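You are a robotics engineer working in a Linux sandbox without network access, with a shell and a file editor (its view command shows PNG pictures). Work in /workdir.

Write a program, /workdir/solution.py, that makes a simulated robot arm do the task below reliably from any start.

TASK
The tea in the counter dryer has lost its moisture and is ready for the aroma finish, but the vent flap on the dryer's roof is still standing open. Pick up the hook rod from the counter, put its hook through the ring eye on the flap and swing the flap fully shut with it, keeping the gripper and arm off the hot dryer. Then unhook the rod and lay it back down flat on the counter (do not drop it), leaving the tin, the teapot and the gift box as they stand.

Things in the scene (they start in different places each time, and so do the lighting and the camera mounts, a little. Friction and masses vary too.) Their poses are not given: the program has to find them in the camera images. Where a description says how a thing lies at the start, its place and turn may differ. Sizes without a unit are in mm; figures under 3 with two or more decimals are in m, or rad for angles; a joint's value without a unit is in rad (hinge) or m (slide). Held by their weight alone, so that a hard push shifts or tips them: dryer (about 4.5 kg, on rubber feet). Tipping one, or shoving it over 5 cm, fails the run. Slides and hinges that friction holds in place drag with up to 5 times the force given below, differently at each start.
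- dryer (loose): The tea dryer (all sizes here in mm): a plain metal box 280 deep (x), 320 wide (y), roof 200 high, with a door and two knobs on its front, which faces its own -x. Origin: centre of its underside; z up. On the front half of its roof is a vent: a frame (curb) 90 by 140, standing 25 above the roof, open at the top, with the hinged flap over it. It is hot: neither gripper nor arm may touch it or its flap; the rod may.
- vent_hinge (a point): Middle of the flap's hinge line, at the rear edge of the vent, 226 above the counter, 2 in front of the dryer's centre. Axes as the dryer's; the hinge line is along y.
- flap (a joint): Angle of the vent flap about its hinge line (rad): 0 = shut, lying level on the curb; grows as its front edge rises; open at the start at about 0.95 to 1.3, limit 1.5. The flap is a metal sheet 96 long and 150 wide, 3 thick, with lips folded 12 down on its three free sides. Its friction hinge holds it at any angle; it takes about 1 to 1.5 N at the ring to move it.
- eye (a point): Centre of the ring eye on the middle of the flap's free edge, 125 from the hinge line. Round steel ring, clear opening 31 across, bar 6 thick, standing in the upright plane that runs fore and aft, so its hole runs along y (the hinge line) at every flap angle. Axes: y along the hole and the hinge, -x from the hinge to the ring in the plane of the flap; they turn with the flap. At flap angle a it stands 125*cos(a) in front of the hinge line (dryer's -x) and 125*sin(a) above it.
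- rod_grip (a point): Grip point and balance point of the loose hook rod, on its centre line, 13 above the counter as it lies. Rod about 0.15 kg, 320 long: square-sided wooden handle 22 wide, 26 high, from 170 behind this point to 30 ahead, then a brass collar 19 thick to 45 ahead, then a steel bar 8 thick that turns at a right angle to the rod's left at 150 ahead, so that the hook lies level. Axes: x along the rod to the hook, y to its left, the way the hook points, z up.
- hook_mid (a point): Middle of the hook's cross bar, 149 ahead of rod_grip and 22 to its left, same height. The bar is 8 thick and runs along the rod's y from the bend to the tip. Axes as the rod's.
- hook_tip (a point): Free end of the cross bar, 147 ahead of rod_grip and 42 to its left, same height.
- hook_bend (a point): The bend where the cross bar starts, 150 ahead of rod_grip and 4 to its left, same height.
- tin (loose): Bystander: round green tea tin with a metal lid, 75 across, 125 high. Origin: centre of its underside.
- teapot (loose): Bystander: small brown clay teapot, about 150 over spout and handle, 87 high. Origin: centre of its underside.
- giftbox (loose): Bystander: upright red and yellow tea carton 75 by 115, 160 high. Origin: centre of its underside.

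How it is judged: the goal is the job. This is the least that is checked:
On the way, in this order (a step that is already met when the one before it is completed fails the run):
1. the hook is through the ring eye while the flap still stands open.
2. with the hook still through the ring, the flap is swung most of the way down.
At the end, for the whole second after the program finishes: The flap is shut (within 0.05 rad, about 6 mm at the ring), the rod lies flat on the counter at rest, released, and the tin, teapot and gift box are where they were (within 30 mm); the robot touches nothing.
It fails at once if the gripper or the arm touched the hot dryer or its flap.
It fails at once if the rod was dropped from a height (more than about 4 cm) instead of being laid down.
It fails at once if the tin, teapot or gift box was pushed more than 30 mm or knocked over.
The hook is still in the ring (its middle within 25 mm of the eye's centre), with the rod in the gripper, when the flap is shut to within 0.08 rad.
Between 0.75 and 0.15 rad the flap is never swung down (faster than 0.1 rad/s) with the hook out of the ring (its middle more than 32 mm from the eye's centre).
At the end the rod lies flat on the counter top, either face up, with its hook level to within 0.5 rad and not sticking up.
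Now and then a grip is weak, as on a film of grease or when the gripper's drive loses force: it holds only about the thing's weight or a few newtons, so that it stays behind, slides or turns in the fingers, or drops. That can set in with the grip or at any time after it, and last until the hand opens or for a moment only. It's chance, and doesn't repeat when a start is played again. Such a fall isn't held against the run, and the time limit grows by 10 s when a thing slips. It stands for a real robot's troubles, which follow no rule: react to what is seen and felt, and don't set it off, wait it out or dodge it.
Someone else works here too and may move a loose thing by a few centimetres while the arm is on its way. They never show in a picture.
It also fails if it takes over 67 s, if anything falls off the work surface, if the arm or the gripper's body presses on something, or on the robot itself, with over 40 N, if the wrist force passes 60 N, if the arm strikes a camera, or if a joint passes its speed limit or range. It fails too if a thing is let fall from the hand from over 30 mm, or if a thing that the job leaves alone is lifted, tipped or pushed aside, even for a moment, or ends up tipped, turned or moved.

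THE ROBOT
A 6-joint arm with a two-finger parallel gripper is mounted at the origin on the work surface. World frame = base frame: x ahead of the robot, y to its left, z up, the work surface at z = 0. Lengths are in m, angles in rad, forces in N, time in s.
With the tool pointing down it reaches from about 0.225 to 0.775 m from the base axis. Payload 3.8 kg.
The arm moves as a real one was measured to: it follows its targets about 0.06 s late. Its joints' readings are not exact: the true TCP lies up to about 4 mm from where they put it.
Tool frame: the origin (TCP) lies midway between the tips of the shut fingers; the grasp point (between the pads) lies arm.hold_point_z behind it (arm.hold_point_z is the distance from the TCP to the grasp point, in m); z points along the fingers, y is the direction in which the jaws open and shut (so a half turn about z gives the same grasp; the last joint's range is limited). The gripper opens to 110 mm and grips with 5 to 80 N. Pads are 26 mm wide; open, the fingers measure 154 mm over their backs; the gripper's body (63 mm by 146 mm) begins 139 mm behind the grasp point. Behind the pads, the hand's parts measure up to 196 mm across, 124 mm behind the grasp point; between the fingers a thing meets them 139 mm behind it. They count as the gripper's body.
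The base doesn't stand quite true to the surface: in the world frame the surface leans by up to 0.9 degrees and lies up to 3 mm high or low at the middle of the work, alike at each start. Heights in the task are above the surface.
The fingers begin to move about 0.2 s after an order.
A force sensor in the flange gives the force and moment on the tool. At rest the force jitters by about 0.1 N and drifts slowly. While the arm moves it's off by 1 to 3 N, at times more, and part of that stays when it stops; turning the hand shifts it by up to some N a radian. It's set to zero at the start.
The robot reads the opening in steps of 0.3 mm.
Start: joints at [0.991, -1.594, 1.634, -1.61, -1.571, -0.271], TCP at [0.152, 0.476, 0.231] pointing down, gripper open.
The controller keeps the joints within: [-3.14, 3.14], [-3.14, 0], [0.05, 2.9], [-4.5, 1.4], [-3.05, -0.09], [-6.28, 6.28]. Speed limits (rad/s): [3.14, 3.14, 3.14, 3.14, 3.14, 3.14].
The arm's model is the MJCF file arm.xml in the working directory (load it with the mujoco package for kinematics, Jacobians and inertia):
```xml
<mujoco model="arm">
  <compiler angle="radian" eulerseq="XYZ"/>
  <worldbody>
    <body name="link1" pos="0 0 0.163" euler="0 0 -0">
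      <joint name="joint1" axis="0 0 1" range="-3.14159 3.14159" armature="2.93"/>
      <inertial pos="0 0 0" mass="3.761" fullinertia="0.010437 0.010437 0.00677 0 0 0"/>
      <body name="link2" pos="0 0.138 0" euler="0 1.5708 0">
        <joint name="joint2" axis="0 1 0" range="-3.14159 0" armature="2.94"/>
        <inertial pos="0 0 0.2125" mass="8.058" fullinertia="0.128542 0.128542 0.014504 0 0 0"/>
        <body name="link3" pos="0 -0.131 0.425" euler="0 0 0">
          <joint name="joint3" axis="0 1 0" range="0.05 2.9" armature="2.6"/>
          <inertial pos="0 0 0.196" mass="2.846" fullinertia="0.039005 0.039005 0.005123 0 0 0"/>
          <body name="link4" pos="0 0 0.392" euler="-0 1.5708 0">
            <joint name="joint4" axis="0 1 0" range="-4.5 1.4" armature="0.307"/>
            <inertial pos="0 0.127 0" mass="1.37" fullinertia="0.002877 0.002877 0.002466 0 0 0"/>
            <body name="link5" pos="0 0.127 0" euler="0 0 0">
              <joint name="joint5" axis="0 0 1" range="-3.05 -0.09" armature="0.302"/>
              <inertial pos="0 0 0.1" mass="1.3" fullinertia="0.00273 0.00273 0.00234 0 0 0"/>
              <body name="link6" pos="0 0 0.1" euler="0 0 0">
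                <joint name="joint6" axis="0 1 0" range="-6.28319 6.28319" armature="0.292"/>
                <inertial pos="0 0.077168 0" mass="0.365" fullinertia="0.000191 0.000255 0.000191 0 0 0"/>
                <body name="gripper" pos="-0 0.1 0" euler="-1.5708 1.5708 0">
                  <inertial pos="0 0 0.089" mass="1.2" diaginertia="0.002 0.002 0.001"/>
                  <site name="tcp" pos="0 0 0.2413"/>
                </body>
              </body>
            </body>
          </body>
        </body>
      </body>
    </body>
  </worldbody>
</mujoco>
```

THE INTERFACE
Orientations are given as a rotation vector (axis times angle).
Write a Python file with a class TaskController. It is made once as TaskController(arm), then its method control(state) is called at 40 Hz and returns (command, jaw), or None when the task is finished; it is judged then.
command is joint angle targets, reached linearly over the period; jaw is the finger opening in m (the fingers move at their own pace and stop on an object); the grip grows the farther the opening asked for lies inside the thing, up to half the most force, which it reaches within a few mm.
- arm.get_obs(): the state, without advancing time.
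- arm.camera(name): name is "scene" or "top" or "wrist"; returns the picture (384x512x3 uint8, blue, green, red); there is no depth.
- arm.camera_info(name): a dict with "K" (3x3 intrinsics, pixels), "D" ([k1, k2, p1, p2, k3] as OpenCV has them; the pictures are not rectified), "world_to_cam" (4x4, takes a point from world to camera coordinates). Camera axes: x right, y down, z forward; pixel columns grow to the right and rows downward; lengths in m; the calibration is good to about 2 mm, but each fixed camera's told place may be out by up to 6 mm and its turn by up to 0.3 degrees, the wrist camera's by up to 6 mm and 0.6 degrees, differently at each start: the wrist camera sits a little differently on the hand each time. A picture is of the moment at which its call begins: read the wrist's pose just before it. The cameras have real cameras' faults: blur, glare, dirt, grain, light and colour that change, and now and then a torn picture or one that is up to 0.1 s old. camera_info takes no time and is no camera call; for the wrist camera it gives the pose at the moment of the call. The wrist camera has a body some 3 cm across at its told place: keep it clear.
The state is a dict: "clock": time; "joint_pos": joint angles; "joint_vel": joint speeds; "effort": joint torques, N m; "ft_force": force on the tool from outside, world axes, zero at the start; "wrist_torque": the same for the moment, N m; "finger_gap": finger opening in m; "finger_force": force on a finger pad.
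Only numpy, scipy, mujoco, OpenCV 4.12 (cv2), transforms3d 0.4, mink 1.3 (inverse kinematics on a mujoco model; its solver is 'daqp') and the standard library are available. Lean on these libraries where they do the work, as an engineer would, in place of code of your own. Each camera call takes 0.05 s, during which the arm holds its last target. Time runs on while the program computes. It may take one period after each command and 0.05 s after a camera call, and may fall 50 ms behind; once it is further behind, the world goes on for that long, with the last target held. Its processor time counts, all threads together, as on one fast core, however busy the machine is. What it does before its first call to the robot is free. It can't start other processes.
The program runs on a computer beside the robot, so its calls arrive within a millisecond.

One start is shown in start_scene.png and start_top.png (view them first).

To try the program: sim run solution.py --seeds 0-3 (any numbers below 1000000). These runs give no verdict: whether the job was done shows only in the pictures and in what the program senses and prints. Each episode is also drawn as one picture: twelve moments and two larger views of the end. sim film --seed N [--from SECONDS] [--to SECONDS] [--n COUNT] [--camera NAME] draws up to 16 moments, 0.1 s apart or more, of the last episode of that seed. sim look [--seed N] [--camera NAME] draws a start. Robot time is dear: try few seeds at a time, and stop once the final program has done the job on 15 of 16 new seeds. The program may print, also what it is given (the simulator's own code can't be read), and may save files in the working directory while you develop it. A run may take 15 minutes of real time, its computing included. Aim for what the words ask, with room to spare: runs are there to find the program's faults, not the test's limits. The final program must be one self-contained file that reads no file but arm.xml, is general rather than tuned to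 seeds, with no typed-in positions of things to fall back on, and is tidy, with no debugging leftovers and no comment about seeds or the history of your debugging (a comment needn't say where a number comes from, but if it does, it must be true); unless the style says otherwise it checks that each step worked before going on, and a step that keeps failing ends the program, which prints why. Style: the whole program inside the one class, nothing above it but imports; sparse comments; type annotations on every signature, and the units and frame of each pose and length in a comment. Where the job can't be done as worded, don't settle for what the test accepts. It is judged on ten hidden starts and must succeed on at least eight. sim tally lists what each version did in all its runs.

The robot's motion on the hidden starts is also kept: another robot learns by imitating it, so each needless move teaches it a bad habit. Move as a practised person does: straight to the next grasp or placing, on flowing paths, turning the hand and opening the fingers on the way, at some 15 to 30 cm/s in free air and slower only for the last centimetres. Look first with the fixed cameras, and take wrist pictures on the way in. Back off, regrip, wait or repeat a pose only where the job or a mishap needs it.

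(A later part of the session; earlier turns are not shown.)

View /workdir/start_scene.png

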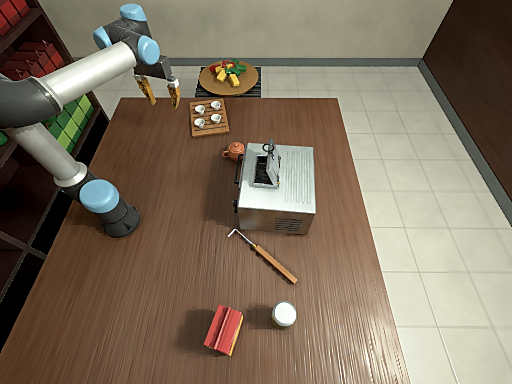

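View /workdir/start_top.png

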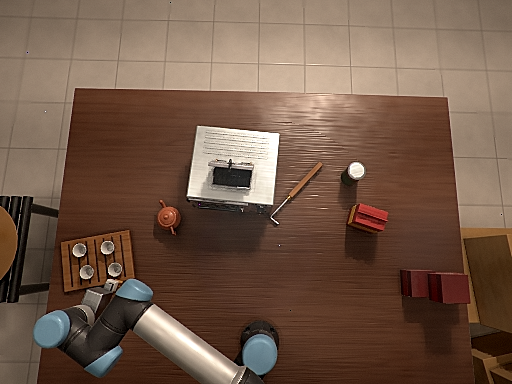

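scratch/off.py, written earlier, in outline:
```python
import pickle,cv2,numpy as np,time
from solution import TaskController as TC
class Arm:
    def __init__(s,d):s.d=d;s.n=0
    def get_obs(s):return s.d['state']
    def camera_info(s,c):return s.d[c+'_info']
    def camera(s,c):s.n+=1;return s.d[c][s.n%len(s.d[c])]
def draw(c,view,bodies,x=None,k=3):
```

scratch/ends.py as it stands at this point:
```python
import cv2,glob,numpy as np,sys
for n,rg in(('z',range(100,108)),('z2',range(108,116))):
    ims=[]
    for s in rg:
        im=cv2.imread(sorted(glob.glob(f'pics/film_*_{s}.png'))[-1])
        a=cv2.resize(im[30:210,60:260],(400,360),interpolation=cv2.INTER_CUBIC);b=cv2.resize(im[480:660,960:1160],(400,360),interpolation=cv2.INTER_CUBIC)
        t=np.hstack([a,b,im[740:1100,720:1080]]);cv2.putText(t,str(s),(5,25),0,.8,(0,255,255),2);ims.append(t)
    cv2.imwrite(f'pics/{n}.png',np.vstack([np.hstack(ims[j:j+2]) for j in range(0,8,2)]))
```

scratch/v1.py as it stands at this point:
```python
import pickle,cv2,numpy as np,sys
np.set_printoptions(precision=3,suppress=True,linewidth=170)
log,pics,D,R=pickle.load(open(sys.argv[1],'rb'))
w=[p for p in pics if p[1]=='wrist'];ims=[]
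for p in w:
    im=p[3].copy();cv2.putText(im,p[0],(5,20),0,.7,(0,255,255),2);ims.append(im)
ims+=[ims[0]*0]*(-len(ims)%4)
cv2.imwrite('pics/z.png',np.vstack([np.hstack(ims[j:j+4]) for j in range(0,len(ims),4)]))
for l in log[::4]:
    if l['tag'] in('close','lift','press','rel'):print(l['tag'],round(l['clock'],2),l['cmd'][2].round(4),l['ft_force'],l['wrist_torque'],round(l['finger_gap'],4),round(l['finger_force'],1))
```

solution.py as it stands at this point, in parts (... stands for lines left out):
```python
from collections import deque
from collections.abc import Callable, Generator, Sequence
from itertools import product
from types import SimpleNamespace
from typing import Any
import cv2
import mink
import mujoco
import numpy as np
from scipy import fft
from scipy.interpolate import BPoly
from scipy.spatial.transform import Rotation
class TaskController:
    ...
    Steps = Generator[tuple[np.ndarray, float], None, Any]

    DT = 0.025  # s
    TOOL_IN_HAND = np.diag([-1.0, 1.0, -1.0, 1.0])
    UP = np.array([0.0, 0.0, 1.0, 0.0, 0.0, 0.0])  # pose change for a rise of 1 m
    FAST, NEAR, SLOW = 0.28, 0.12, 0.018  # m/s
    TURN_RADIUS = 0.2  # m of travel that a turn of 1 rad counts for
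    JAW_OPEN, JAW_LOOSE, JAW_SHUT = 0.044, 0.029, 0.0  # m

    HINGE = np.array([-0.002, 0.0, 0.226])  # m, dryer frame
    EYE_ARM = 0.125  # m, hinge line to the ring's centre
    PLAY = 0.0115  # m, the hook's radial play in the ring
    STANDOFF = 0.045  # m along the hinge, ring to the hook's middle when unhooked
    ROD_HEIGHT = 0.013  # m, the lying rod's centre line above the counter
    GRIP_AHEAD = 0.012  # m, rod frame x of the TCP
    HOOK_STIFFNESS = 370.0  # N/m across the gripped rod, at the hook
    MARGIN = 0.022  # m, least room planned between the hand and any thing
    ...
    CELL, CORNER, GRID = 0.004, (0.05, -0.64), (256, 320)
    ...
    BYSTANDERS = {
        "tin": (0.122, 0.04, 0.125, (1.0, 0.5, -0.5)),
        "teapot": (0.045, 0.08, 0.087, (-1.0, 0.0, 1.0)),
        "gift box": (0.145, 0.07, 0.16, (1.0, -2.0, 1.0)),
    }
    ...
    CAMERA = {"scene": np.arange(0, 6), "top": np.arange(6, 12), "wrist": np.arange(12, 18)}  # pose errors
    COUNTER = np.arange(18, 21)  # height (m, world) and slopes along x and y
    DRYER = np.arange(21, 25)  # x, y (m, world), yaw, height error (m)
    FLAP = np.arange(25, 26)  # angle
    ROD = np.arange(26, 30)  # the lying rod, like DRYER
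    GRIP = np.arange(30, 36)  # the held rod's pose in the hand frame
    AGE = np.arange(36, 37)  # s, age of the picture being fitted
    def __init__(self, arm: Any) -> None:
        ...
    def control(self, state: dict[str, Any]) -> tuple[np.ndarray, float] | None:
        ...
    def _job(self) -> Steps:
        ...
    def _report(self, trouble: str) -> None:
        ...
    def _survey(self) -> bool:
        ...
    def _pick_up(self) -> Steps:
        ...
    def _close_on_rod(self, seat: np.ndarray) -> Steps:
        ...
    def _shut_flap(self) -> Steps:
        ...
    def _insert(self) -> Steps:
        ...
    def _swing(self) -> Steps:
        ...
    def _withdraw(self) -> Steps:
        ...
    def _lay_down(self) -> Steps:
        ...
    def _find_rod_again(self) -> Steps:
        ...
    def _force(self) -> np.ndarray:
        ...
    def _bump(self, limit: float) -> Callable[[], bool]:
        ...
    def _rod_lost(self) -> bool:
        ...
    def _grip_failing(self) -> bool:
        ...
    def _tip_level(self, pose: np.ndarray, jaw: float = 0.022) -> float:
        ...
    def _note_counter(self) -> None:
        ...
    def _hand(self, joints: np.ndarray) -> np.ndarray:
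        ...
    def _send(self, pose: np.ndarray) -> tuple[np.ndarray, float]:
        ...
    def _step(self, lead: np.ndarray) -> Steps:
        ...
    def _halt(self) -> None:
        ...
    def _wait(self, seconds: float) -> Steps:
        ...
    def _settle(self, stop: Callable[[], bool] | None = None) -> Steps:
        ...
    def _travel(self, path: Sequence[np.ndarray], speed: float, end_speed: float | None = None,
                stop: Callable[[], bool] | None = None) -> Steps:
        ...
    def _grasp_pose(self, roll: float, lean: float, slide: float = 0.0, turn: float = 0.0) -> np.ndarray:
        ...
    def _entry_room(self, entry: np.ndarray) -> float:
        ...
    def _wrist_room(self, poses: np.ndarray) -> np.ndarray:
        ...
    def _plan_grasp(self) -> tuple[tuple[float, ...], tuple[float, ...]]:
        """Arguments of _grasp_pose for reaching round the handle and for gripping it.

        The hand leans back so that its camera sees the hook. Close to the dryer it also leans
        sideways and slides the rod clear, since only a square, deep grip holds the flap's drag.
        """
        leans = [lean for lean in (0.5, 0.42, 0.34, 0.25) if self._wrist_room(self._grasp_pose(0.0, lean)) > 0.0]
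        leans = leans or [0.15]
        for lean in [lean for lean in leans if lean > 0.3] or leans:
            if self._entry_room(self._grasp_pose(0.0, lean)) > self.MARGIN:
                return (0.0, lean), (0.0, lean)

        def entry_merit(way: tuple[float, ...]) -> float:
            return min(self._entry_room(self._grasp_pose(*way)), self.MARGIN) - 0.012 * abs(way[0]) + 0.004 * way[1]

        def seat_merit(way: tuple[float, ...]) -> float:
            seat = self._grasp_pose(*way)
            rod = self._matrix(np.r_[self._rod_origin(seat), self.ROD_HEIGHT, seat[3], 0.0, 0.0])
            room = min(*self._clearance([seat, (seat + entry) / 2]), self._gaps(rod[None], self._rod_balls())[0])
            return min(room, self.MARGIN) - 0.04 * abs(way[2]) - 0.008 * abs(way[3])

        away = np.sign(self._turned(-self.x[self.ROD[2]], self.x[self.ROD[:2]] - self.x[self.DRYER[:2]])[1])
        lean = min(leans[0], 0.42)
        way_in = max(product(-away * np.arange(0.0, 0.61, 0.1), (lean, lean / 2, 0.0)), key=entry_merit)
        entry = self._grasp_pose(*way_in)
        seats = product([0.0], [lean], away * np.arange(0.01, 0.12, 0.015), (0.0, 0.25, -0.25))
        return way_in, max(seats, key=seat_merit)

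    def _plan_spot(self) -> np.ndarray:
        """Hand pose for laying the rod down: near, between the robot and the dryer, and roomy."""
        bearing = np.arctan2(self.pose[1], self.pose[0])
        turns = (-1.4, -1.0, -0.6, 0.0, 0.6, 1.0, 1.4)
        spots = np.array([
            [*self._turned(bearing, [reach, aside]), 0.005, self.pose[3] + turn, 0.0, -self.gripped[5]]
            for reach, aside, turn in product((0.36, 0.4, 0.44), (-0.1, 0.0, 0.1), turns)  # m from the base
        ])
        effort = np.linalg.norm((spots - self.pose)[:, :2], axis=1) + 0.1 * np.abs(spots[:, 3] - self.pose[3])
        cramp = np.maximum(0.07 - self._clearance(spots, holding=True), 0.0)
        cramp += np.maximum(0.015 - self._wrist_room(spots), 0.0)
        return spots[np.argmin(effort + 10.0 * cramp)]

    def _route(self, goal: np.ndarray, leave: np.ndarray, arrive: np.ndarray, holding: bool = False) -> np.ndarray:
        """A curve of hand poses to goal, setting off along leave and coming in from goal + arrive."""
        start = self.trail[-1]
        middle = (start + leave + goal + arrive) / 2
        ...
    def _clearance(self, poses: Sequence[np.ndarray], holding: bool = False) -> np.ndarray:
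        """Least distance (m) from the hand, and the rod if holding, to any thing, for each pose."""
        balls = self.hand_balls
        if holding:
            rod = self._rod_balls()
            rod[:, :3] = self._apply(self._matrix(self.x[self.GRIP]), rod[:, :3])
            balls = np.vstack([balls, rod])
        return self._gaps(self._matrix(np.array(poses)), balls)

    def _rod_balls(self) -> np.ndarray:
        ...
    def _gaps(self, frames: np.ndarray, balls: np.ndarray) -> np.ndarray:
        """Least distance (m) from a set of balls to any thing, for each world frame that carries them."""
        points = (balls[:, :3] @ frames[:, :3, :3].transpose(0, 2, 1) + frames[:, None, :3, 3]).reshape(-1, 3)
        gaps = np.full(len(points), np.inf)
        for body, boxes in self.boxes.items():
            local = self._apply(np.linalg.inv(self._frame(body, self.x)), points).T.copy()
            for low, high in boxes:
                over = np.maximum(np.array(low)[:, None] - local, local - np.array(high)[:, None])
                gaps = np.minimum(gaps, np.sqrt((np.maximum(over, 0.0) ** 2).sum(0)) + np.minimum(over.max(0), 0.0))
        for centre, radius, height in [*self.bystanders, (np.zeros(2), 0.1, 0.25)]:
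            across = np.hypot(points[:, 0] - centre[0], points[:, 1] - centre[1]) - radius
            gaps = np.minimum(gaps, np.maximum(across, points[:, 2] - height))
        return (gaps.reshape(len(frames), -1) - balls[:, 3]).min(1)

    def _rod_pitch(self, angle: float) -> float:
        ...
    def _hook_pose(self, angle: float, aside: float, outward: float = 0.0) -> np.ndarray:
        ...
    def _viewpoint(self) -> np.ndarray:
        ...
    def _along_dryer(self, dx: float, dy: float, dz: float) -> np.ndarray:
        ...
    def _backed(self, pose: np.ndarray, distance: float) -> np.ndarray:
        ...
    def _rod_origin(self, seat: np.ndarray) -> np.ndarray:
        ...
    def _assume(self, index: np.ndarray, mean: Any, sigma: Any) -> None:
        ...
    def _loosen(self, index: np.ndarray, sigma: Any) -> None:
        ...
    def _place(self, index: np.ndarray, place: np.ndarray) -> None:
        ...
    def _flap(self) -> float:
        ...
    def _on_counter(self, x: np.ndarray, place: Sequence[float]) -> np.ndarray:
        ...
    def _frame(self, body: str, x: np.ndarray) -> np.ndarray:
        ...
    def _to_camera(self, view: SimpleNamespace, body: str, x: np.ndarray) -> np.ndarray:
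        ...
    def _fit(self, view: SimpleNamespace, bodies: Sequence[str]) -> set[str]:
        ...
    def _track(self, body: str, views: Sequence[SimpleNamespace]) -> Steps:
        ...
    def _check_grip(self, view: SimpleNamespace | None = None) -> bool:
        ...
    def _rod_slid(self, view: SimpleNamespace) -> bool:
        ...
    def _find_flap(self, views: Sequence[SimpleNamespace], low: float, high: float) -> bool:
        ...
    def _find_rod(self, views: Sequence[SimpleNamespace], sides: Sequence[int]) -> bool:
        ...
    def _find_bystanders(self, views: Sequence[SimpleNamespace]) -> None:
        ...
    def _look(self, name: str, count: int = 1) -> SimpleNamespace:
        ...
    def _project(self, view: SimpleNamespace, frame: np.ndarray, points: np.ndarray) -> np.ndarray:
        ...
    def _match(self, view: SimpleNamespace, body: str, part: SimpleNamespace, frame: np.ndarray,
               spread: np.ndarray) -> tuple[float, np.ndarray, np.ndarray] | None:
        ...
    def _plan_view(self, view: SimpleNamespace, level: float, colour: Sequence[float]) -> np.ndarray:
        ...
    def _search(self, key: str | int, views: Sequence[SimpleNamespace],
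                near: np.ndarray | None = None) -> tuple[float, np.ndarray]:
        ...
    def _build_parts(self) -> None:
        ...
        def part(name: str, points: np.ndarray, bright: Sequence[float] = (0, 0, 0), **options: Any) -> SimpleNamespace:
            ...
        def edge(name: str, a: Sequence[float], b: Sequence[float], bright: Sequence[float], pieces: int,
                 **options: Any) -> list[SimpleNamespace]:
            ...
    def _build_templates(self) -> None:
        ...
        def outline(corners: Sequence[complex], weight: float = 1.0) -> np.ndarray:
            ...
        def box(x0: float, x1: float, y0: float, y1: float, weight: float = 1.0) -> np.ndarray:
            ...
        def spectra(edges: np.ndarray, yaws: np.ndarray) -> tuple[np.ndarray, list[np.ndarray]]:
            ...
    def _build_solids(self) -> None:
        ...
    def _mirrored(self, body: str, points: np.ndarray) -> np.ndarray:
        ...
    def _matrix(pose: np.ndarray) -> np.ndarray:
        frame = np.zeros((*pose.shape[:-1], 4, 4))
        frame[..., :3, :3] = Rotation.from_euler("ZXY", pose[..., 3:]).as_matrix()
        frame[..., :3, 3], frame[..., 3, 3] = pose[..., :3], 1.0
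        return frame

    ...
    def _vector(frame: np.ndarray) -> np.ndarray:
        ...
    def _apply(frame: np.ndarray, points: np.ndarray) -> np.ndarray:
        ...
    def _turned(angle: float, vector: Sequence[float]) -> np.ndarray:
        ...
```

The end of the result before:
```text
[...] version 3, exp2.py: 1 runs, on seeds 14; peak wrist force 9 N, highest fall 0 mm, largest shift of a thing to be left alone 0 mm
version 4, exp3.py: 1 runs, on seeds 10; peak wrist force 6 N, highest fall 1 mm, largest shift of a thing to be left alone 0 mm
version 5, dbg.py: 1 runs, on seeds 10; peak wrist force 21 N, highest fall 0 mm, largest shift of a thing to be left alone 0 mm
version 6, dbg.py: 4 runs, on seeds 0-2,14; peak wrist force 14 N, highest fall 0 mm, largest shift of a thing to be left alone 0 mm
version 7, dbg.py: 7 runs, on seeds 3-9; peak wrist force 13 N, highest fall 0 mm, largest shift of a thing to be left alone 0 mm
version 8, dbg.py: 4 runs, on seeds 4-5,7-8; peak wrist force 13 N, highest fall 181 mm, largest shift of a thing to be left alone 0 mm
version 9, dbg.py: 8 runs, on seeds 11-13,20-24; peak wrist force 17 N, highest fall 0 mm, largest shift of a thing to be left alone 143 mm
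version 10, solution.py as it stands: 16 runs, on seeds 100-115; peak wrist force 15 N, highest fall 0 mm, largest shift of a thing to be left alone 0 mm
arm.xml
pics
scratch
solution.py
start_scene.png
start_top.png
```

```bash
cd /workdir; python - <<'E'
import cv2,glob,numpy as np
ims=[]
for s in (11,12,13,20,21,22,23,24):
    im=cv2.imread(sorted(glob.glob(f'pics/film_*_{s}.png'))[-1])
    a=cv2.resize(im[30:210,60:260],(400,360),interpolation=cv2.INTER_CUBIC);b=cv2.resize(im[480:660,960:1160],(400,360),interpolation=cv2.INTER_CUBIC)
    t=np.hstack([a,b,im[740:1100,720:1080]]);cv2.putText(t,str(s),(5,25),0,.8,(0,255,255),2);ims.append(t)
cv2.imwrite('pics/z.png',np.vstack([np.hstack(ims[j:j+2]) for j in range(0,8,2)]))
E
```

View /workdir/pics/z.png

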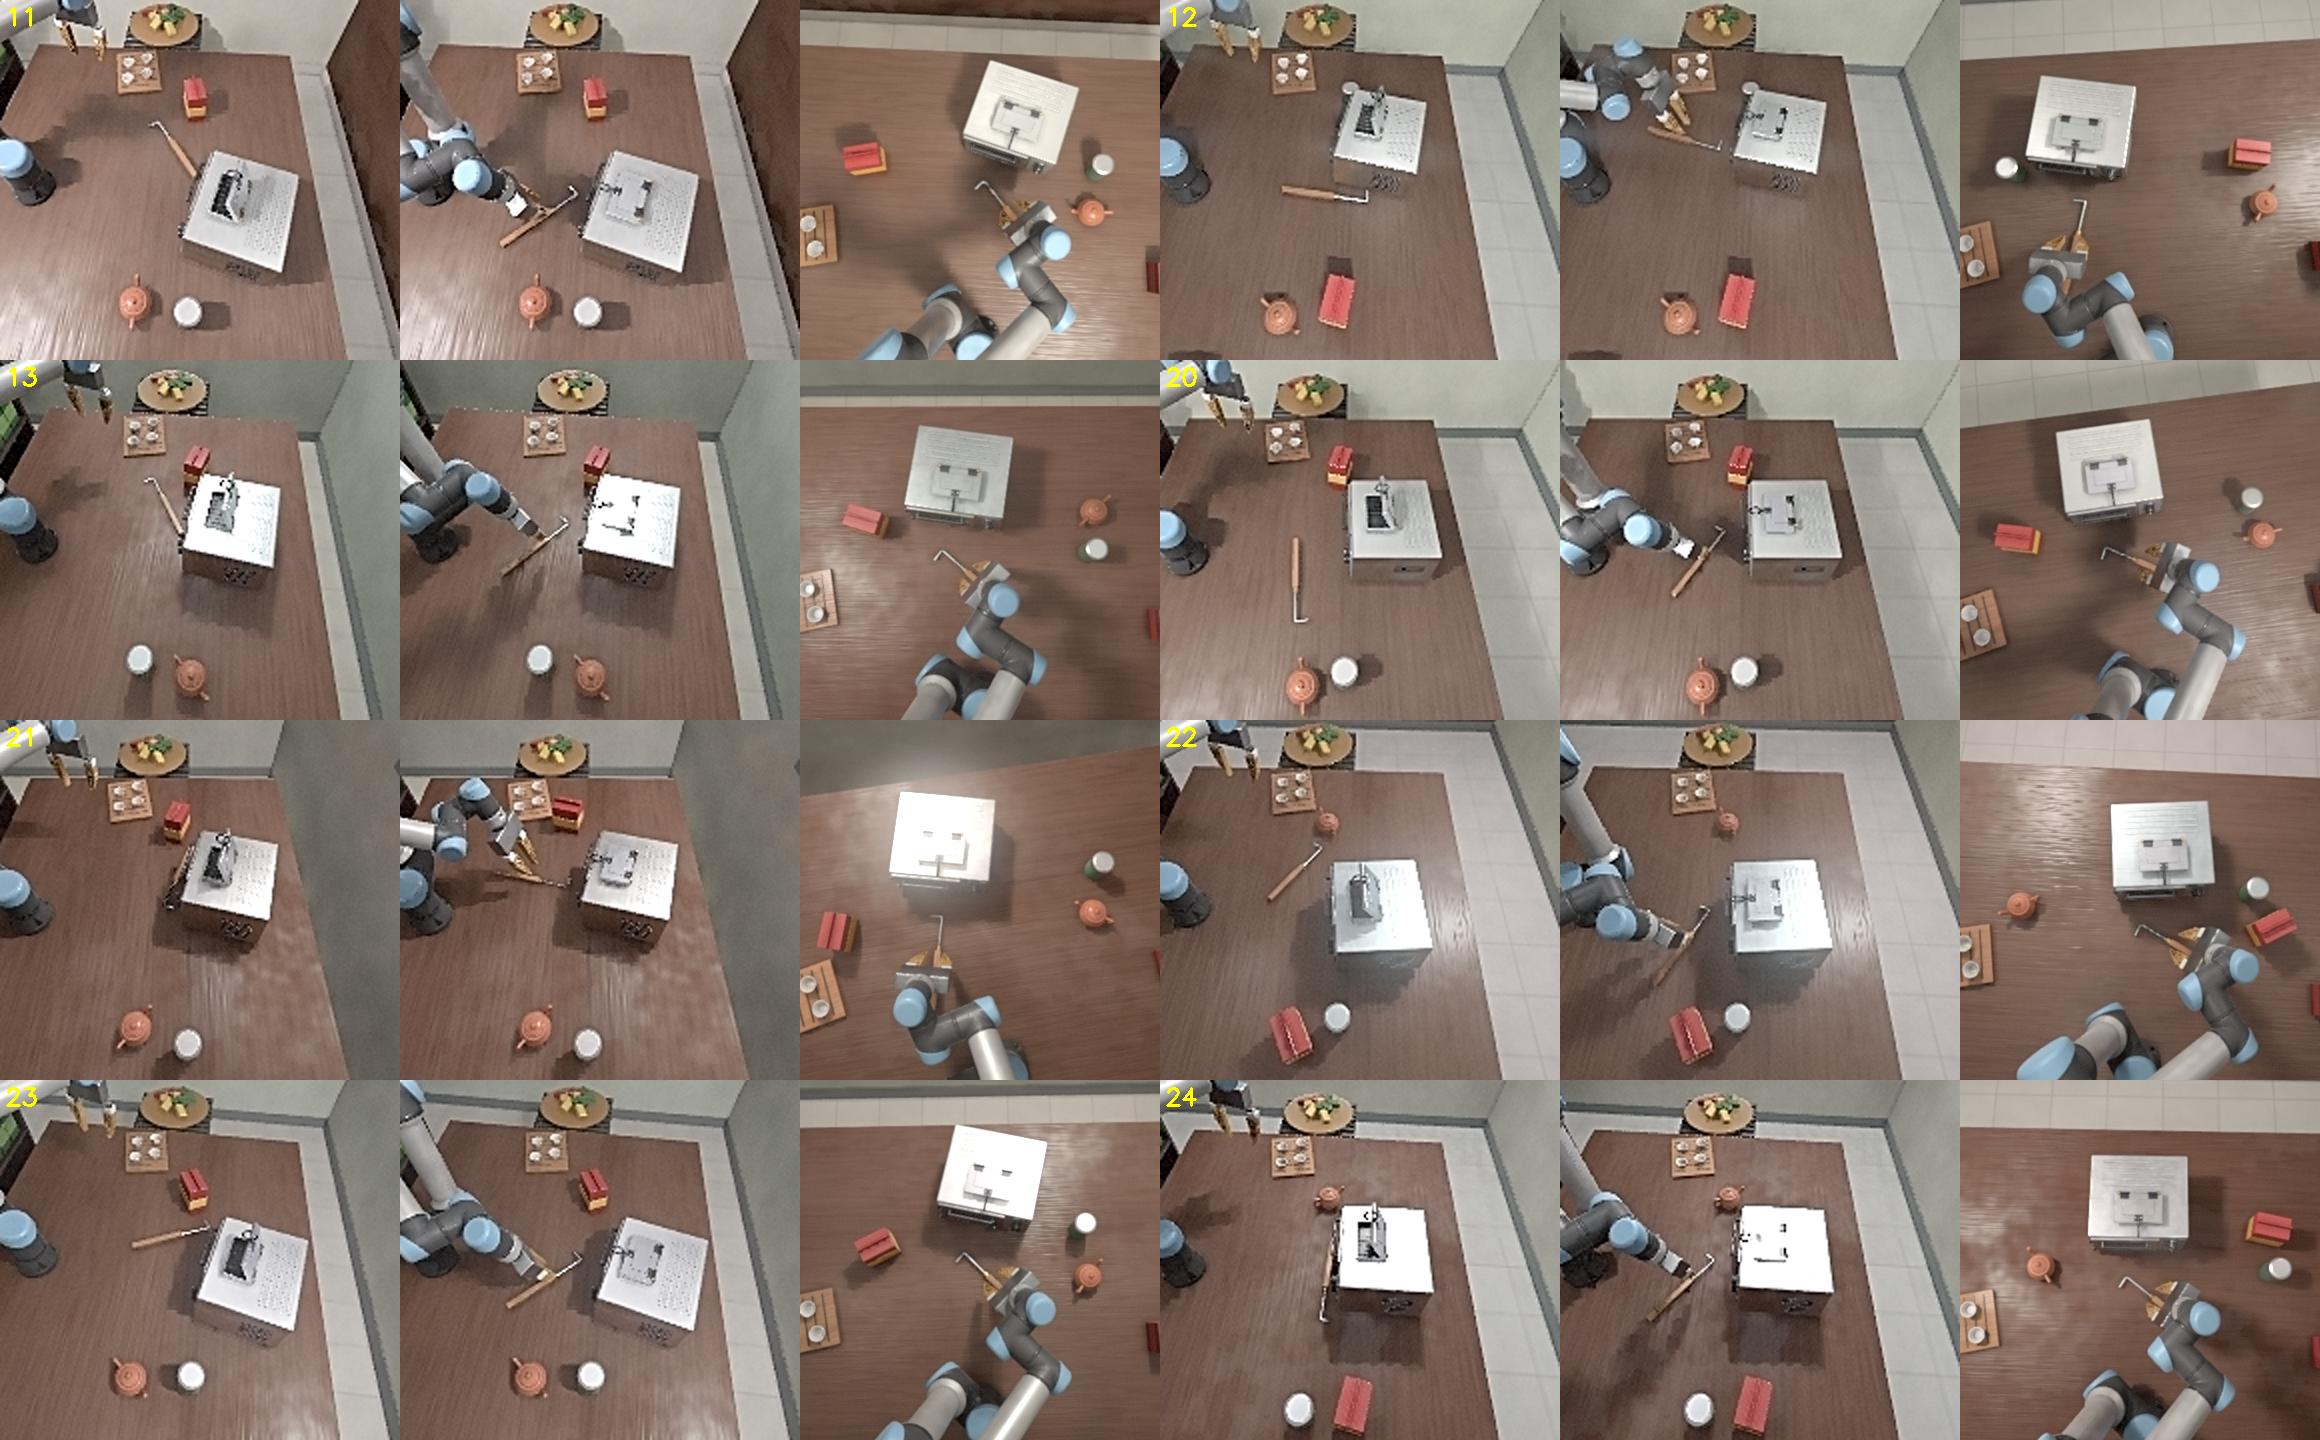

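```bash
cd /workdir; sim film --seed 21 --from 1.5 --to 9 --n 16 --camera scene; cat > scratch/b21.py <<'E'
import sys,pickle,numpy as np,cv2
sys.path[:0]=['.','scratch']
from off import *
r=pickle.load(open('scratch/data/r_7509.pkl','rb'));V=r['views']
d={'state':r['log'][0],'wrist_info':{'world_to_cam':None}}
for v in V[:2]:d[v['name']]=[v['image']];d[v['name']+'_info']={k:v[k] for k in('K','D','world_to_cam')}
c=TC(None);d['wrist_info']['world_to_cam']=r['h2c']@np.linalg.inv(c._hand(d['state']['joint_pos']));fresh(c,d);print(c._survey(),c.bystanders,c.x[c.DRYER],c.x[c.ROD],c._plan_grasp())
ims=[]
for n in('scene','top'):
    v=c._look(n);im=draw(c,v,['dryer','rod'],k=2)
    for p,rr,h in c.bystanders:
        u=c._project(v,c._to_camera(v,'world',c.x),np.array([[*p,h*.9]]))[0]*2;cv2.circle(im,tuple(u.astype(int).tolist()),int(rr*540),(255,255,0))
    ims.append(im)
cv2.imwrite('pics/z.png',np.hstack(ims))
for l in r['log'][40:300:8]:print(round(l['clock'],2),l['cmd'],c._clearance([l['cmd']]),l['ft_force'])
E
python scratch/b21.py
```

View /workdir/pics/z.png

```text
picture: /workdir/pics/part_1_21.png
True [(array([ 0.598, -0.432]), 0.04, 0.125), (array([ 0.446, -0.384]), 0.08, 0.087), (array([0.554, 0.444]), 0.07, 0.16)] [ 0.751  0.088 -0.24  -0.   ] [ 0.557  0.199 -1.935  0.   ] ((np.float64(0.5), 0.42), (0.0, 0.42, np.float64(-0.115), 0.25))
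1.37 [ 0.267  0.382  0.218  0.079  0.185 -0.155] [0.207] [ 0.227 -0.654  0.22 ]
1.57 [ 0.294  0.36   0.213 -0.195  0.228 -0.191] [0.18] [-0.783 -1.57   0.764]
1.77 [ 0.322  0.338  0.208 -0.47   0.271 -0.228] [0.159] [-0.062 -0.582  0.524]
1.97 [ 0.35   0.316  0.202 -0.744  0.314 -0.264] [0.141] [-0.453 -2.013 -0.269]
2.17 [ 0.38   0.293  0.194 -1.018  0.357 -0.3  ] [0.125] [-0.546 -1.95   0.536]
2.37 [ 0.41   0.27   0.183 -1.293  0.4   -0.336] [0.111] [-1.157 -1.004  1.47 ]
2.57 [ 0.443  0.246  0.168 -1.567  0.442 -0.372] [0.108] [-2.109 -1.808  1.416]
2.77 [ 0.478  0.222  0.144 -1.812  0.481 -0.404] [0.092] [-1.594 -0.891 -0.081]
2.97 [ 0.5    0.209  0.119 -1.918  0.497 -0.418] [0.066] [-0.673 -2.143 -0.561]
3.27 [ 0.509  0.204  0.103 -1.935  0.5   -0.42 ] [0.056] [-0.503 -1.616  0.236]
3.47 [ 0.517  0.199  0.083 -1.937  0.5   -0.42 ] [0.047] [-1.413 -0.984  0.856]
3.72 [ 0.525  0.194  0.062 -1.938  0.5   -0.42 ] [0.038] [-1.017 -1.555  1.139]
3.92 [ 0.532  0.191  0.047 -1.938  0.5   -0.42 ] [0.031] [-1.161 -1.465  0.323]
4.12 [ 0.538  0.189  0.037 -1.938  0.5   -0.42 ] [0.03] [-1.15  -2.349  1.084]
4.32 [ 0.541  0.188  0.03  -1.938  0.5   -0.42 ] [0.03] [-1.317 -1.56   0.925]
4.52 [ 0.543  0.187  0.025 -1.937  0.5   -0.42 ] [0.029] [-0.984 -1.568  0.945]
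4.72 [ 0.545  0.186  0.021 -1.937  0.5   -0.42 ] [0.029] [-2.124 -1.313  0.575]
4.92 [ 0.54   0.188  0.019 -1.921  0.468 -0.42 ] [0.032] [-0.387 -1.425  2.042]
5.12 [ 0.525  0.194  0.018 -1.887  0.399 -0.42 ] [0.042] [-0.395 -1.736  1.35 ]
5.32 [ 0.51   0.199  0.017 -1.852  0.329 -0.42 ] [0.05] [-0.411 -2.121  1.567]
5.52 [ 0.495  0.205  0.016 -1.817  0.259 -0.42 ] [0.054] [-0.952 -1.641  0.775]
5.72 [ 0.48   0.211  0.015 -1.782  0.189 -0.42 ] [0.054] [ 0.16  -2.258  2.357]
5.92 [ 0.465  0.216  0.014 -1.747  0.12  -0.42 ] [0.054] [-0.69  -2.419  2.439]
6.12 [ 0.453  0.221  0.013 -1.718  0.062 -0.42 ] [0.05] [-0.561 -2.074  3.92 ]
6.32 [ 0.445  0.224  0.012 -1.699  0.024 -0.42 ] [0.047] [-0.826 -3.029  3.047]
6.52 [ 0.44   0.226  0.011 -1.688  0.001 -0.42 ] [0.045] [-0.317 -2.434  3.586]
6.72 [ 0.44   0.226  0.007 -1.687  0.    -0.42 ] [0.045] [-0.822 -2.626  3.888]
6.92 [ 0.44   0.226  0.004 -1.687  0.    -0.42 ] [0.042] [-1.411 -1.725  6.004]
7.12 [ 0.44   0.226  0.007 -1.687  0.    -0.42 ] [0.045] [-0.979 -2.551 -0.388]
7.32 [ 0.44   0.226  0.007 -1.687  0.    -0.42 ] [0.045] [-0.449 -2.02  -0.918]
7.52 [ 0.44   0.226  0.02  -1.684  0.    -0.42 ] [0.046] [-1.408 -1.977 -2.116]
7.72 [ 0.44   0.225  0.044 -1.671  0.    -0.419] [0.056] [-1.506 -1.756 -1.521]
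7.97 [ 0.44   0.22   0.076 -1.63   0.    -0.416] [0.068] [-0.984 -0.646 -2.854]
```

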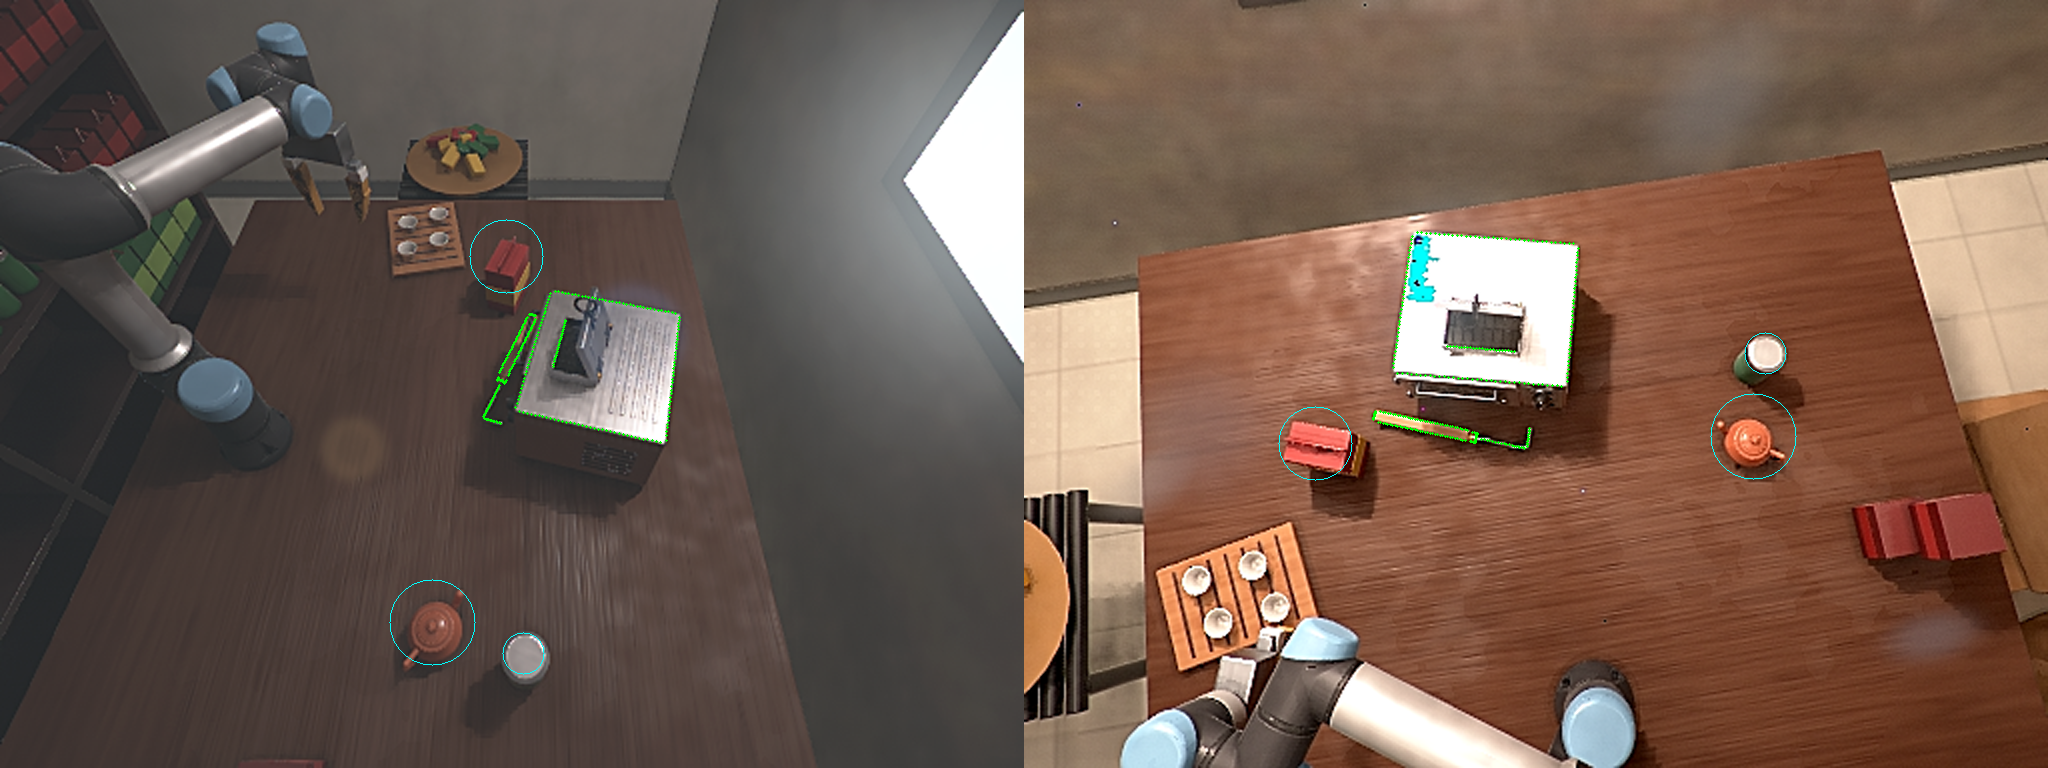

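View /workdir/pics/part_1_21.png

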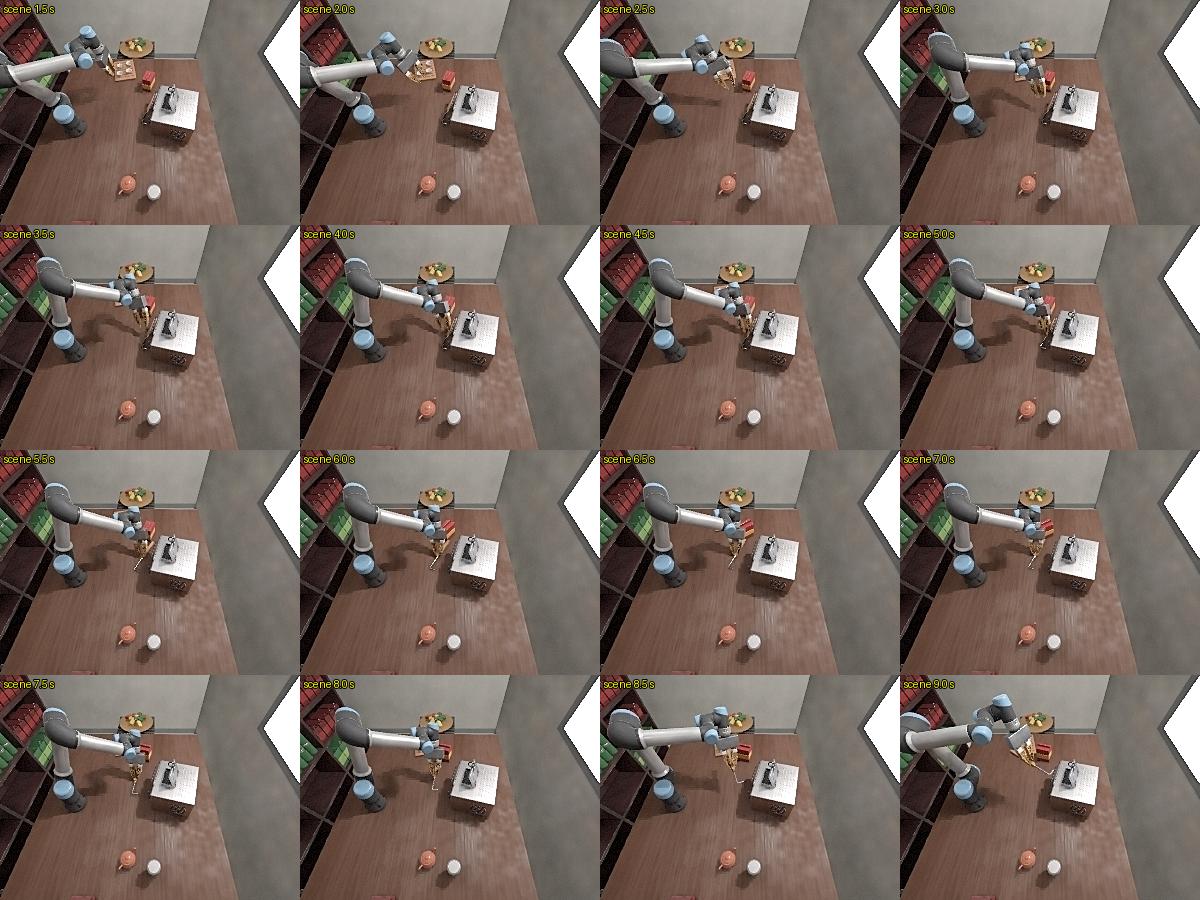

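```bash
cd /workdir; cp solution.py scratch/v10.py; python - <<'E'
s=open('solution.py').read()
def rep(a,b):
    global s
    assert s.count(a)==1,(s.count(a),a);s=s.replace(a,b)
def block(a,b,new):
    global s
    i=s.index(a);j=s.index(b,i);s=s[:i]+new+s[j:]
rep("0.044, 0.029, 0.0","0.044, 0.025, 0.0")
block("        def seat_merit","    def _plan_spot",'''        away = np.sign(self._turned(-self.x[self.ROD[2]], self.x[self.ROD[:2]] - self.x[self.DRYER[:2]])[1])
        lean = min(leans[0], 0.42)
        way_in = max(product(-away * np.arange(0.0, 0.61, 0.1), (lean, lean / 2, 0.0)), key=entry_merit)
        slides = away * np.arange(0.01, 0.12, 0.015)  # m
        ways = list(product([0.0], (lean, 0.7 * lean), slides, (0.0, 0.2, -0.2, 0.4, -0.4, 0.6, -0.6)))
        rooms = self._slide_rooms(self._grasp_pose(*way_in), np.array([self._grasp_pose(*way) for way in ways]))
        merits = np.minimum(rooms, [self.MARGIN, 0.005, 0.03]).sum(1) - np.abs(ways) @ [0.0, -0.02, 0.04, 0.008]
        return way_in, ways[merits.argmax()]

    def _slide_rooms(self, entry: np.ndarray, seats: np.ndarray) -> np.ndarray:
        """Least room (m) on the way to each seat: for the hand, rod to dryer, rod to bystanders."""
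        stages = entry + np.linspace(1.0, 0.2, 5)[:, None, None] * (seats - entry)
        hand = self._clearance(stages[[0, 3]].reshape(-1, 6)).reshape(2, -1).min(0)
        rods = self._matrix(stages * [1, 1, 0, 1, 0, 0] + self.ROD_HEIGHT * self.UP)
        balls = self._rod_balls() - [self.GRIP_AHEAD, 0.0, 0.0, 0.0]
        gaps = self._gaps(rods.reshape(-1, 4, 4), balls).reshape(2, len(stages), -1).min(1)
        return np.c_[hand, gaps.T]

''')
rep("return self._gaps(self._matrix(np.array(poses)), balls)","return self._gaps(self._matrix(np.array(poses)), balls).min(0)")
rep('"""Least distance (m) from a set of balls to any thing, for each world frame that carries them."""','"""Least distances (m) from balls to the dryer and to other things, for each world frame carrying them."""')
rep("gaps = np.full(len(points), np.inf)","gaps = np.full((2, len(points)), np.inf)")
rep("gaps = np.minimum(gaps, np.sqrt((np.maximum(over, 0.0) ** 2).sum(0)) + np.minimum(over.max(0), 0.0))","outside = np.sqrt((np.maximum(over, 0.0) ** 2).sum(0))\n                gaps[0] = np.minimum(gaps[0], outside + np.minimum(over.max(0), 0.0))")
rep("gaps = np.minimum(gaps, np.maximum(across","gaps[1] = np.minimum(gaps[1], np.maximum(across")
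rep("(gaps.reshape(len(frames), -1) - balls[:, 3]).min(1)","(gaps.reshape(2, len(frames), -1) - balls[:, 3]).min(2)")
rep("frame[..., :3, :3] = Rotation.from_euler(\"ZXY\", pose[..., 3:]).as_matrix()","turns = Rotation.from_euler(\"ZXY\", pose[..., 3:].reshape(-1, 3))\n        frame[..., :3, :3] = turns.as_matrix().reshape(*pose.shape[:-1], 3, 3)")
open('solution.py','w').write(s)
E
cat > scratch/syn.py <<'E'
import sys,time,numpy as np
sys.path[:0]=['.']
from solution import TaskController as TC
np.set_printoptions(precision=3,suppress=True,linewidth=200)
c=TC(None);g=np.random.default_rng(0);U=g.uniform;res=[];info=[]
def both(poses,hold):
    poses=np.array(poses);h=c._gaps(c._matrix(poses),c.hand_balls).min(1)
    if not hold:return [*h,9,9]
    return [*h,*c._gaps(c._matrix(poses)@c._matrix(c.x[c.GRIP]),c._rod_balls()).min(1)]
while len(res)<int(sys.argv[1]):
    c.x[:]=0;c.x[c.DRYER]=U(.68,.79),U(-.2,.2),U(-.3,.3),0;c.x[25]=U(.95,1.3);c.x[c.ROD]=U(.43,.59),U(-.2,.26),U(-2.35,2.35),0
    B=[(.04,.125),(.08,.087),(.07,.16)];g.shuffle(B)
    P=[np.array([U(.45,.6),U(.36,.48)]),np.array([U(.4,.55),U(-.48,-.3)]),np.array([U(.55,.72),U(-.48,-.3)])]
    c.bystanders=[(p,*b) for p,b in zip(P,B)]
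    r0=c._gaps(c._frame('rod',c.x)[None],c._rod_balls())[:,0];gd=c._gaps(c._frame('rod',c.x)[None],np.zeros((1,4)))[0,0]
    if r0[0]<.008 or r0[1]<.012 or gd<.04:continue
    c.pose=np.array([.152,.476,.231,1.26,0,0]);c._halt();t=time.process_time();w=c._plan_grasp();t=time.process_time()-t;e,s=[c._grasp_pose(*k) for k in w]
    ab=c._backed(e,.1);row=[both([*c._route(ab,0*c.UP,c._backed(e,.21)-ab),*np.linspace(ab,e,8)],False)]
    c.x[c.GRIP]=c._vector(np.linalg.inv(c._matrix(s))@c._on_counter(c.x,[*c._rod_origin(s),s[3],.013]));c.gripped=c.x[c.GRIP].copy()
    st=np.linspace(e,s,15);rods=c._matrix(st*[1,1,0,1,0,0]+.013*c.UP)
    row.append(both(st,False)[:2]+list(c._gaps(rods,c._rod_balls()-[.012,0,0,0]).min(1)))
    c.pose=s;c._halt();row.append(both(c._route(c._viewpoint(),.16*c.UP,c._along_dryer(-.07,0,0),True),True))
    c.x[25]=0;c.pose=c._hook_pose(-.03,.045);c._halt();sp=c._plan_spot();p=c._route(sp+.06*c.UP,c._along_dryer(-.05,0,.02),.08*c.UP,True)
    row.append(both([*p,*np.linspace(p[-1],sp,4)],True));res.append(row);info.append((np.round(w[0],2),np.round(w[1],3),r0,round(gd,3),round(t,3),c._wrist_room(sp).round(3)))
R=np.array(res);print('cols hand-dryer hand-by rod-dryer rod-by; slides',np.mean([len(i[1])>2 for i in info]),'tmax',max(i[4] for i in info),'wrist',min(i[5] for i in info))
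for k,n in enumerate(('approach','slide','lift','lay')):print(n,'min',R[:,k].min(0),'2%',np.percentile(R[:,k],2,axis=0))
bad=[i for i in range(len(R)) if R[i][:,[0,1,3]].min()<.01 or R[i][:,2].min()<0];print(len(bad),'tight of',len(R))
for i in bad[:20]:print(R[i].ravel().clip(-1,.1),*info[i])
E
OMP_NUM_THREADS=1 python scratch/syn.py 600; python scratch/b21.py | head -1
```

```text
cols hand-dryer hand-by rod-dryer rod-by; slides 0.335 tmax 0.022 wrist 0.003
approach min [ 0.007 -0.009  9.     9.   ] 2% [0.019 0.025 9.    9.   ]
slide min [ 0.008 -0.011  0.003  0.012] 2% [0.017 0.022 0.011 0.018]
lift min [ 0.019 -0.008 -0.019 -0.002] 2% [0.024 0.027 0.002 0.017]
lay min [ 0.07   0.006  0.004 -0.013] 2% [0.071 0.02  0.013 0.017]
26 tight of 600
[0.1   0.068 0.1   0.1   0.1   0.076 0.1   0.1   0.07  0.078 0.033 0.1   0.071 0.01  0.011 0.004] [0.  0.5] [0.  0.5] [0.148 0.135] 0.204 0.001 0.058
[ 0.1   -0.009  0.1    0.1    0.1   -0.011  0.022  0.025  0.1   -0.008  0.013  0.026  0.075  0.1    0.016  0.1  ] [-0.    0.42] [0.   0.42 0.01 0.  ] [0.023 0.035] 0.18 0.019 0.026
[ 0.1    0.043  0.1    0.1    0.1    0.043  0.068  0.084  0.049  0.057 -0.001  0.085  0.075  0.074  0.017  0.1  ] [0.  0.5] [0.  0.5] [0.068 0.084] 0.173 0.001 0.085
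[ 0.1    0.054  0.1    0.1    0.1    0.054  0.045  0.039  0.05   0.057 -0.018  0.04   0.072  0.018  0.008  0.   ] [0.  0.5] [0.  0.5] [0.045 0.039] 0.192 0.001 0.045
[ 0.023  0.1    0.1    0.1    0.023  0.1    0.025  0.1    0.028  0.1   -0.018  0.1    0.075  0.067  0.015  0.075] [0.  0.5] [0.  0.5] [0.025 0.219] 0.063 0.001 0.046
[ 0.077  0.1    0.1    0.1    0.077  0.1    0.011  0.1    0.082  0.1   -0.009  0.1    0.072  0.1    0.017  0.1  ] [0.  0.5] [0.  0.5] [0.011 0.163] 0.11 0.001 0.063
[0.074 0.008 0.1   0.1   0.1   0.008 0.081 0.033 0.077 0.021 0.039 0.034 0.075 0.1   0.017 0.1  ] [0.   0.42] [ 0.    0.42 -0.01 -0.4 ] [0.081 0.05 ] 0.174 0.019 0.123
[ 0.1    0.077  0.1    0.1    0.1    0.077  0.085  0.043  0.1    0.082  0.029  0.043  0.072  0.006  0.011 -0.013] [0.  0.5] [0.  0.5] [0.085 0.043] 0.242 0.001 0.027
[0.017 0.1   0.1   0.1   0.017 0.1   0.021 0.1   0.024 0.092 0.002 0.095 0.075 0.016 0.015 0.008] [-0.5   0.21] [0.    0.42  0.055 0.   ] [0.021 0.19 ] 0.041 0.02 0.01
[0.1   0.1   0.1   0.1   0.1   0.1   0.1   0.1   0.073 0.1   0.038 0.1   0.072 0.018 0.011 0.009] [0.  0.5] [0.  0.5] [0.141 0.23 ] 0.164 0.001 0.025
[ 0.052  0.1    0.1    0.1    0.062  0.1    0.021  0.1    0.071  0.085  0.006  0.092  0.072  0.02   0.011 -0.013] [0.  0.5] [0.  0.5] [0.021 0.215] 0.091 0.001 0.033
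[ 0.053  0.1    0.1    0.1    0.067  0.1    0.013  0.1    0.071  0.1   -0.003  0.071  0.071  0.1    0.016  0.1  ] [0.  0.5] [0.  0.5] [0.013 0.158] 0.102 0.001 0.119
[ 0.023  0.033  0.1    0.1    0.015  0.015  0.003  0.017  0.019  0.017 -0.006  0.     0.074  0.072  0.017  0.073] [-0.4   0.21] [0.    0.294 0.085 0.6  ] [0.012 0.017] 0.073 0.017 0.027
[0.044 0.023 0.1   0.1   0.1   0.023 0.062 0.023 0.074 0.033 0.035 0.003 0.075 0.1   0.016 0.091] [0.   0.42] [0.   0.42] [0.062 0.023] 0.153 0.001 0.026
[0.053 0.1   0.1   0.1   0.053 0.1   0.051 0.033 0.059 0.1   0.033 0.037 0.072 0.007 0.013 0.   ] [0.  0.5] [0.  0.5] [0.051 0.033] 0.222 0.001 0.146
[ 0.1   -0.     0.1    0.1    0.1   -0.     0.1    0.046  0.1    0.007  0.038  0.046  0.075  0.1    0.016  0.1  ] [0.   0.42] [ 0.    0.42 -0.01 -0.2 ] [0.167 0.058] 0.197 0.02 0.015
[ 0.02   0.1    0.1    0.1    0.02   0.1    0.025  0.1    0.029  0.1   -0.005  0.1    0.075  0.053  0.016  0.048] [-0.5   0.42] [0.    0.42  0.025 0.   ] [0.025 0.29 ] 0.045 0.02 0.061
[0.1   0.1   0.1   0.1   0.1   0.1   0.1   0.1   0.067 0.1   0.038 0.1   0.075 0.018 0.014 0.004] [0.  0.5] [0.  0.5] [0.235 0.138] 0.252 0.001 0.07
[ 0.1    0.1    0.1    0.1    0.1    0.1    0.034  0.1    0.023  0.1   -0.019  0.1    0.072  0.073  0.017  0.074] [0.  0.5] [0.  0.5] [0.034 0.154] 0.142 0.001 0.049
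[0.1   0.032 0.1   0.1   0.1   0.003 0.1   0.034 0.06  0.01  0.033 0.058 0.071 0.07  0.017 0.066] [-0.  0.] [0.   0.42 0.01 0.6 ] [0.164 0.034] 0.28 0.021 0.028
True [(array([ 0.598, -0.432]), 0.04, 0.125), (array([ 0.446, -0.384]), 0.08, 0.087), (array([0.554, 0.444]), 0.07, 0.16)] [ 0.751  0.088 -0.24  -0.   ] [ 0.557  0.199 -1.935  0.   ] ((np.float64(0.5), 0.42), (0.0, 0.42, np.float64(-0.115), -0.6))
```

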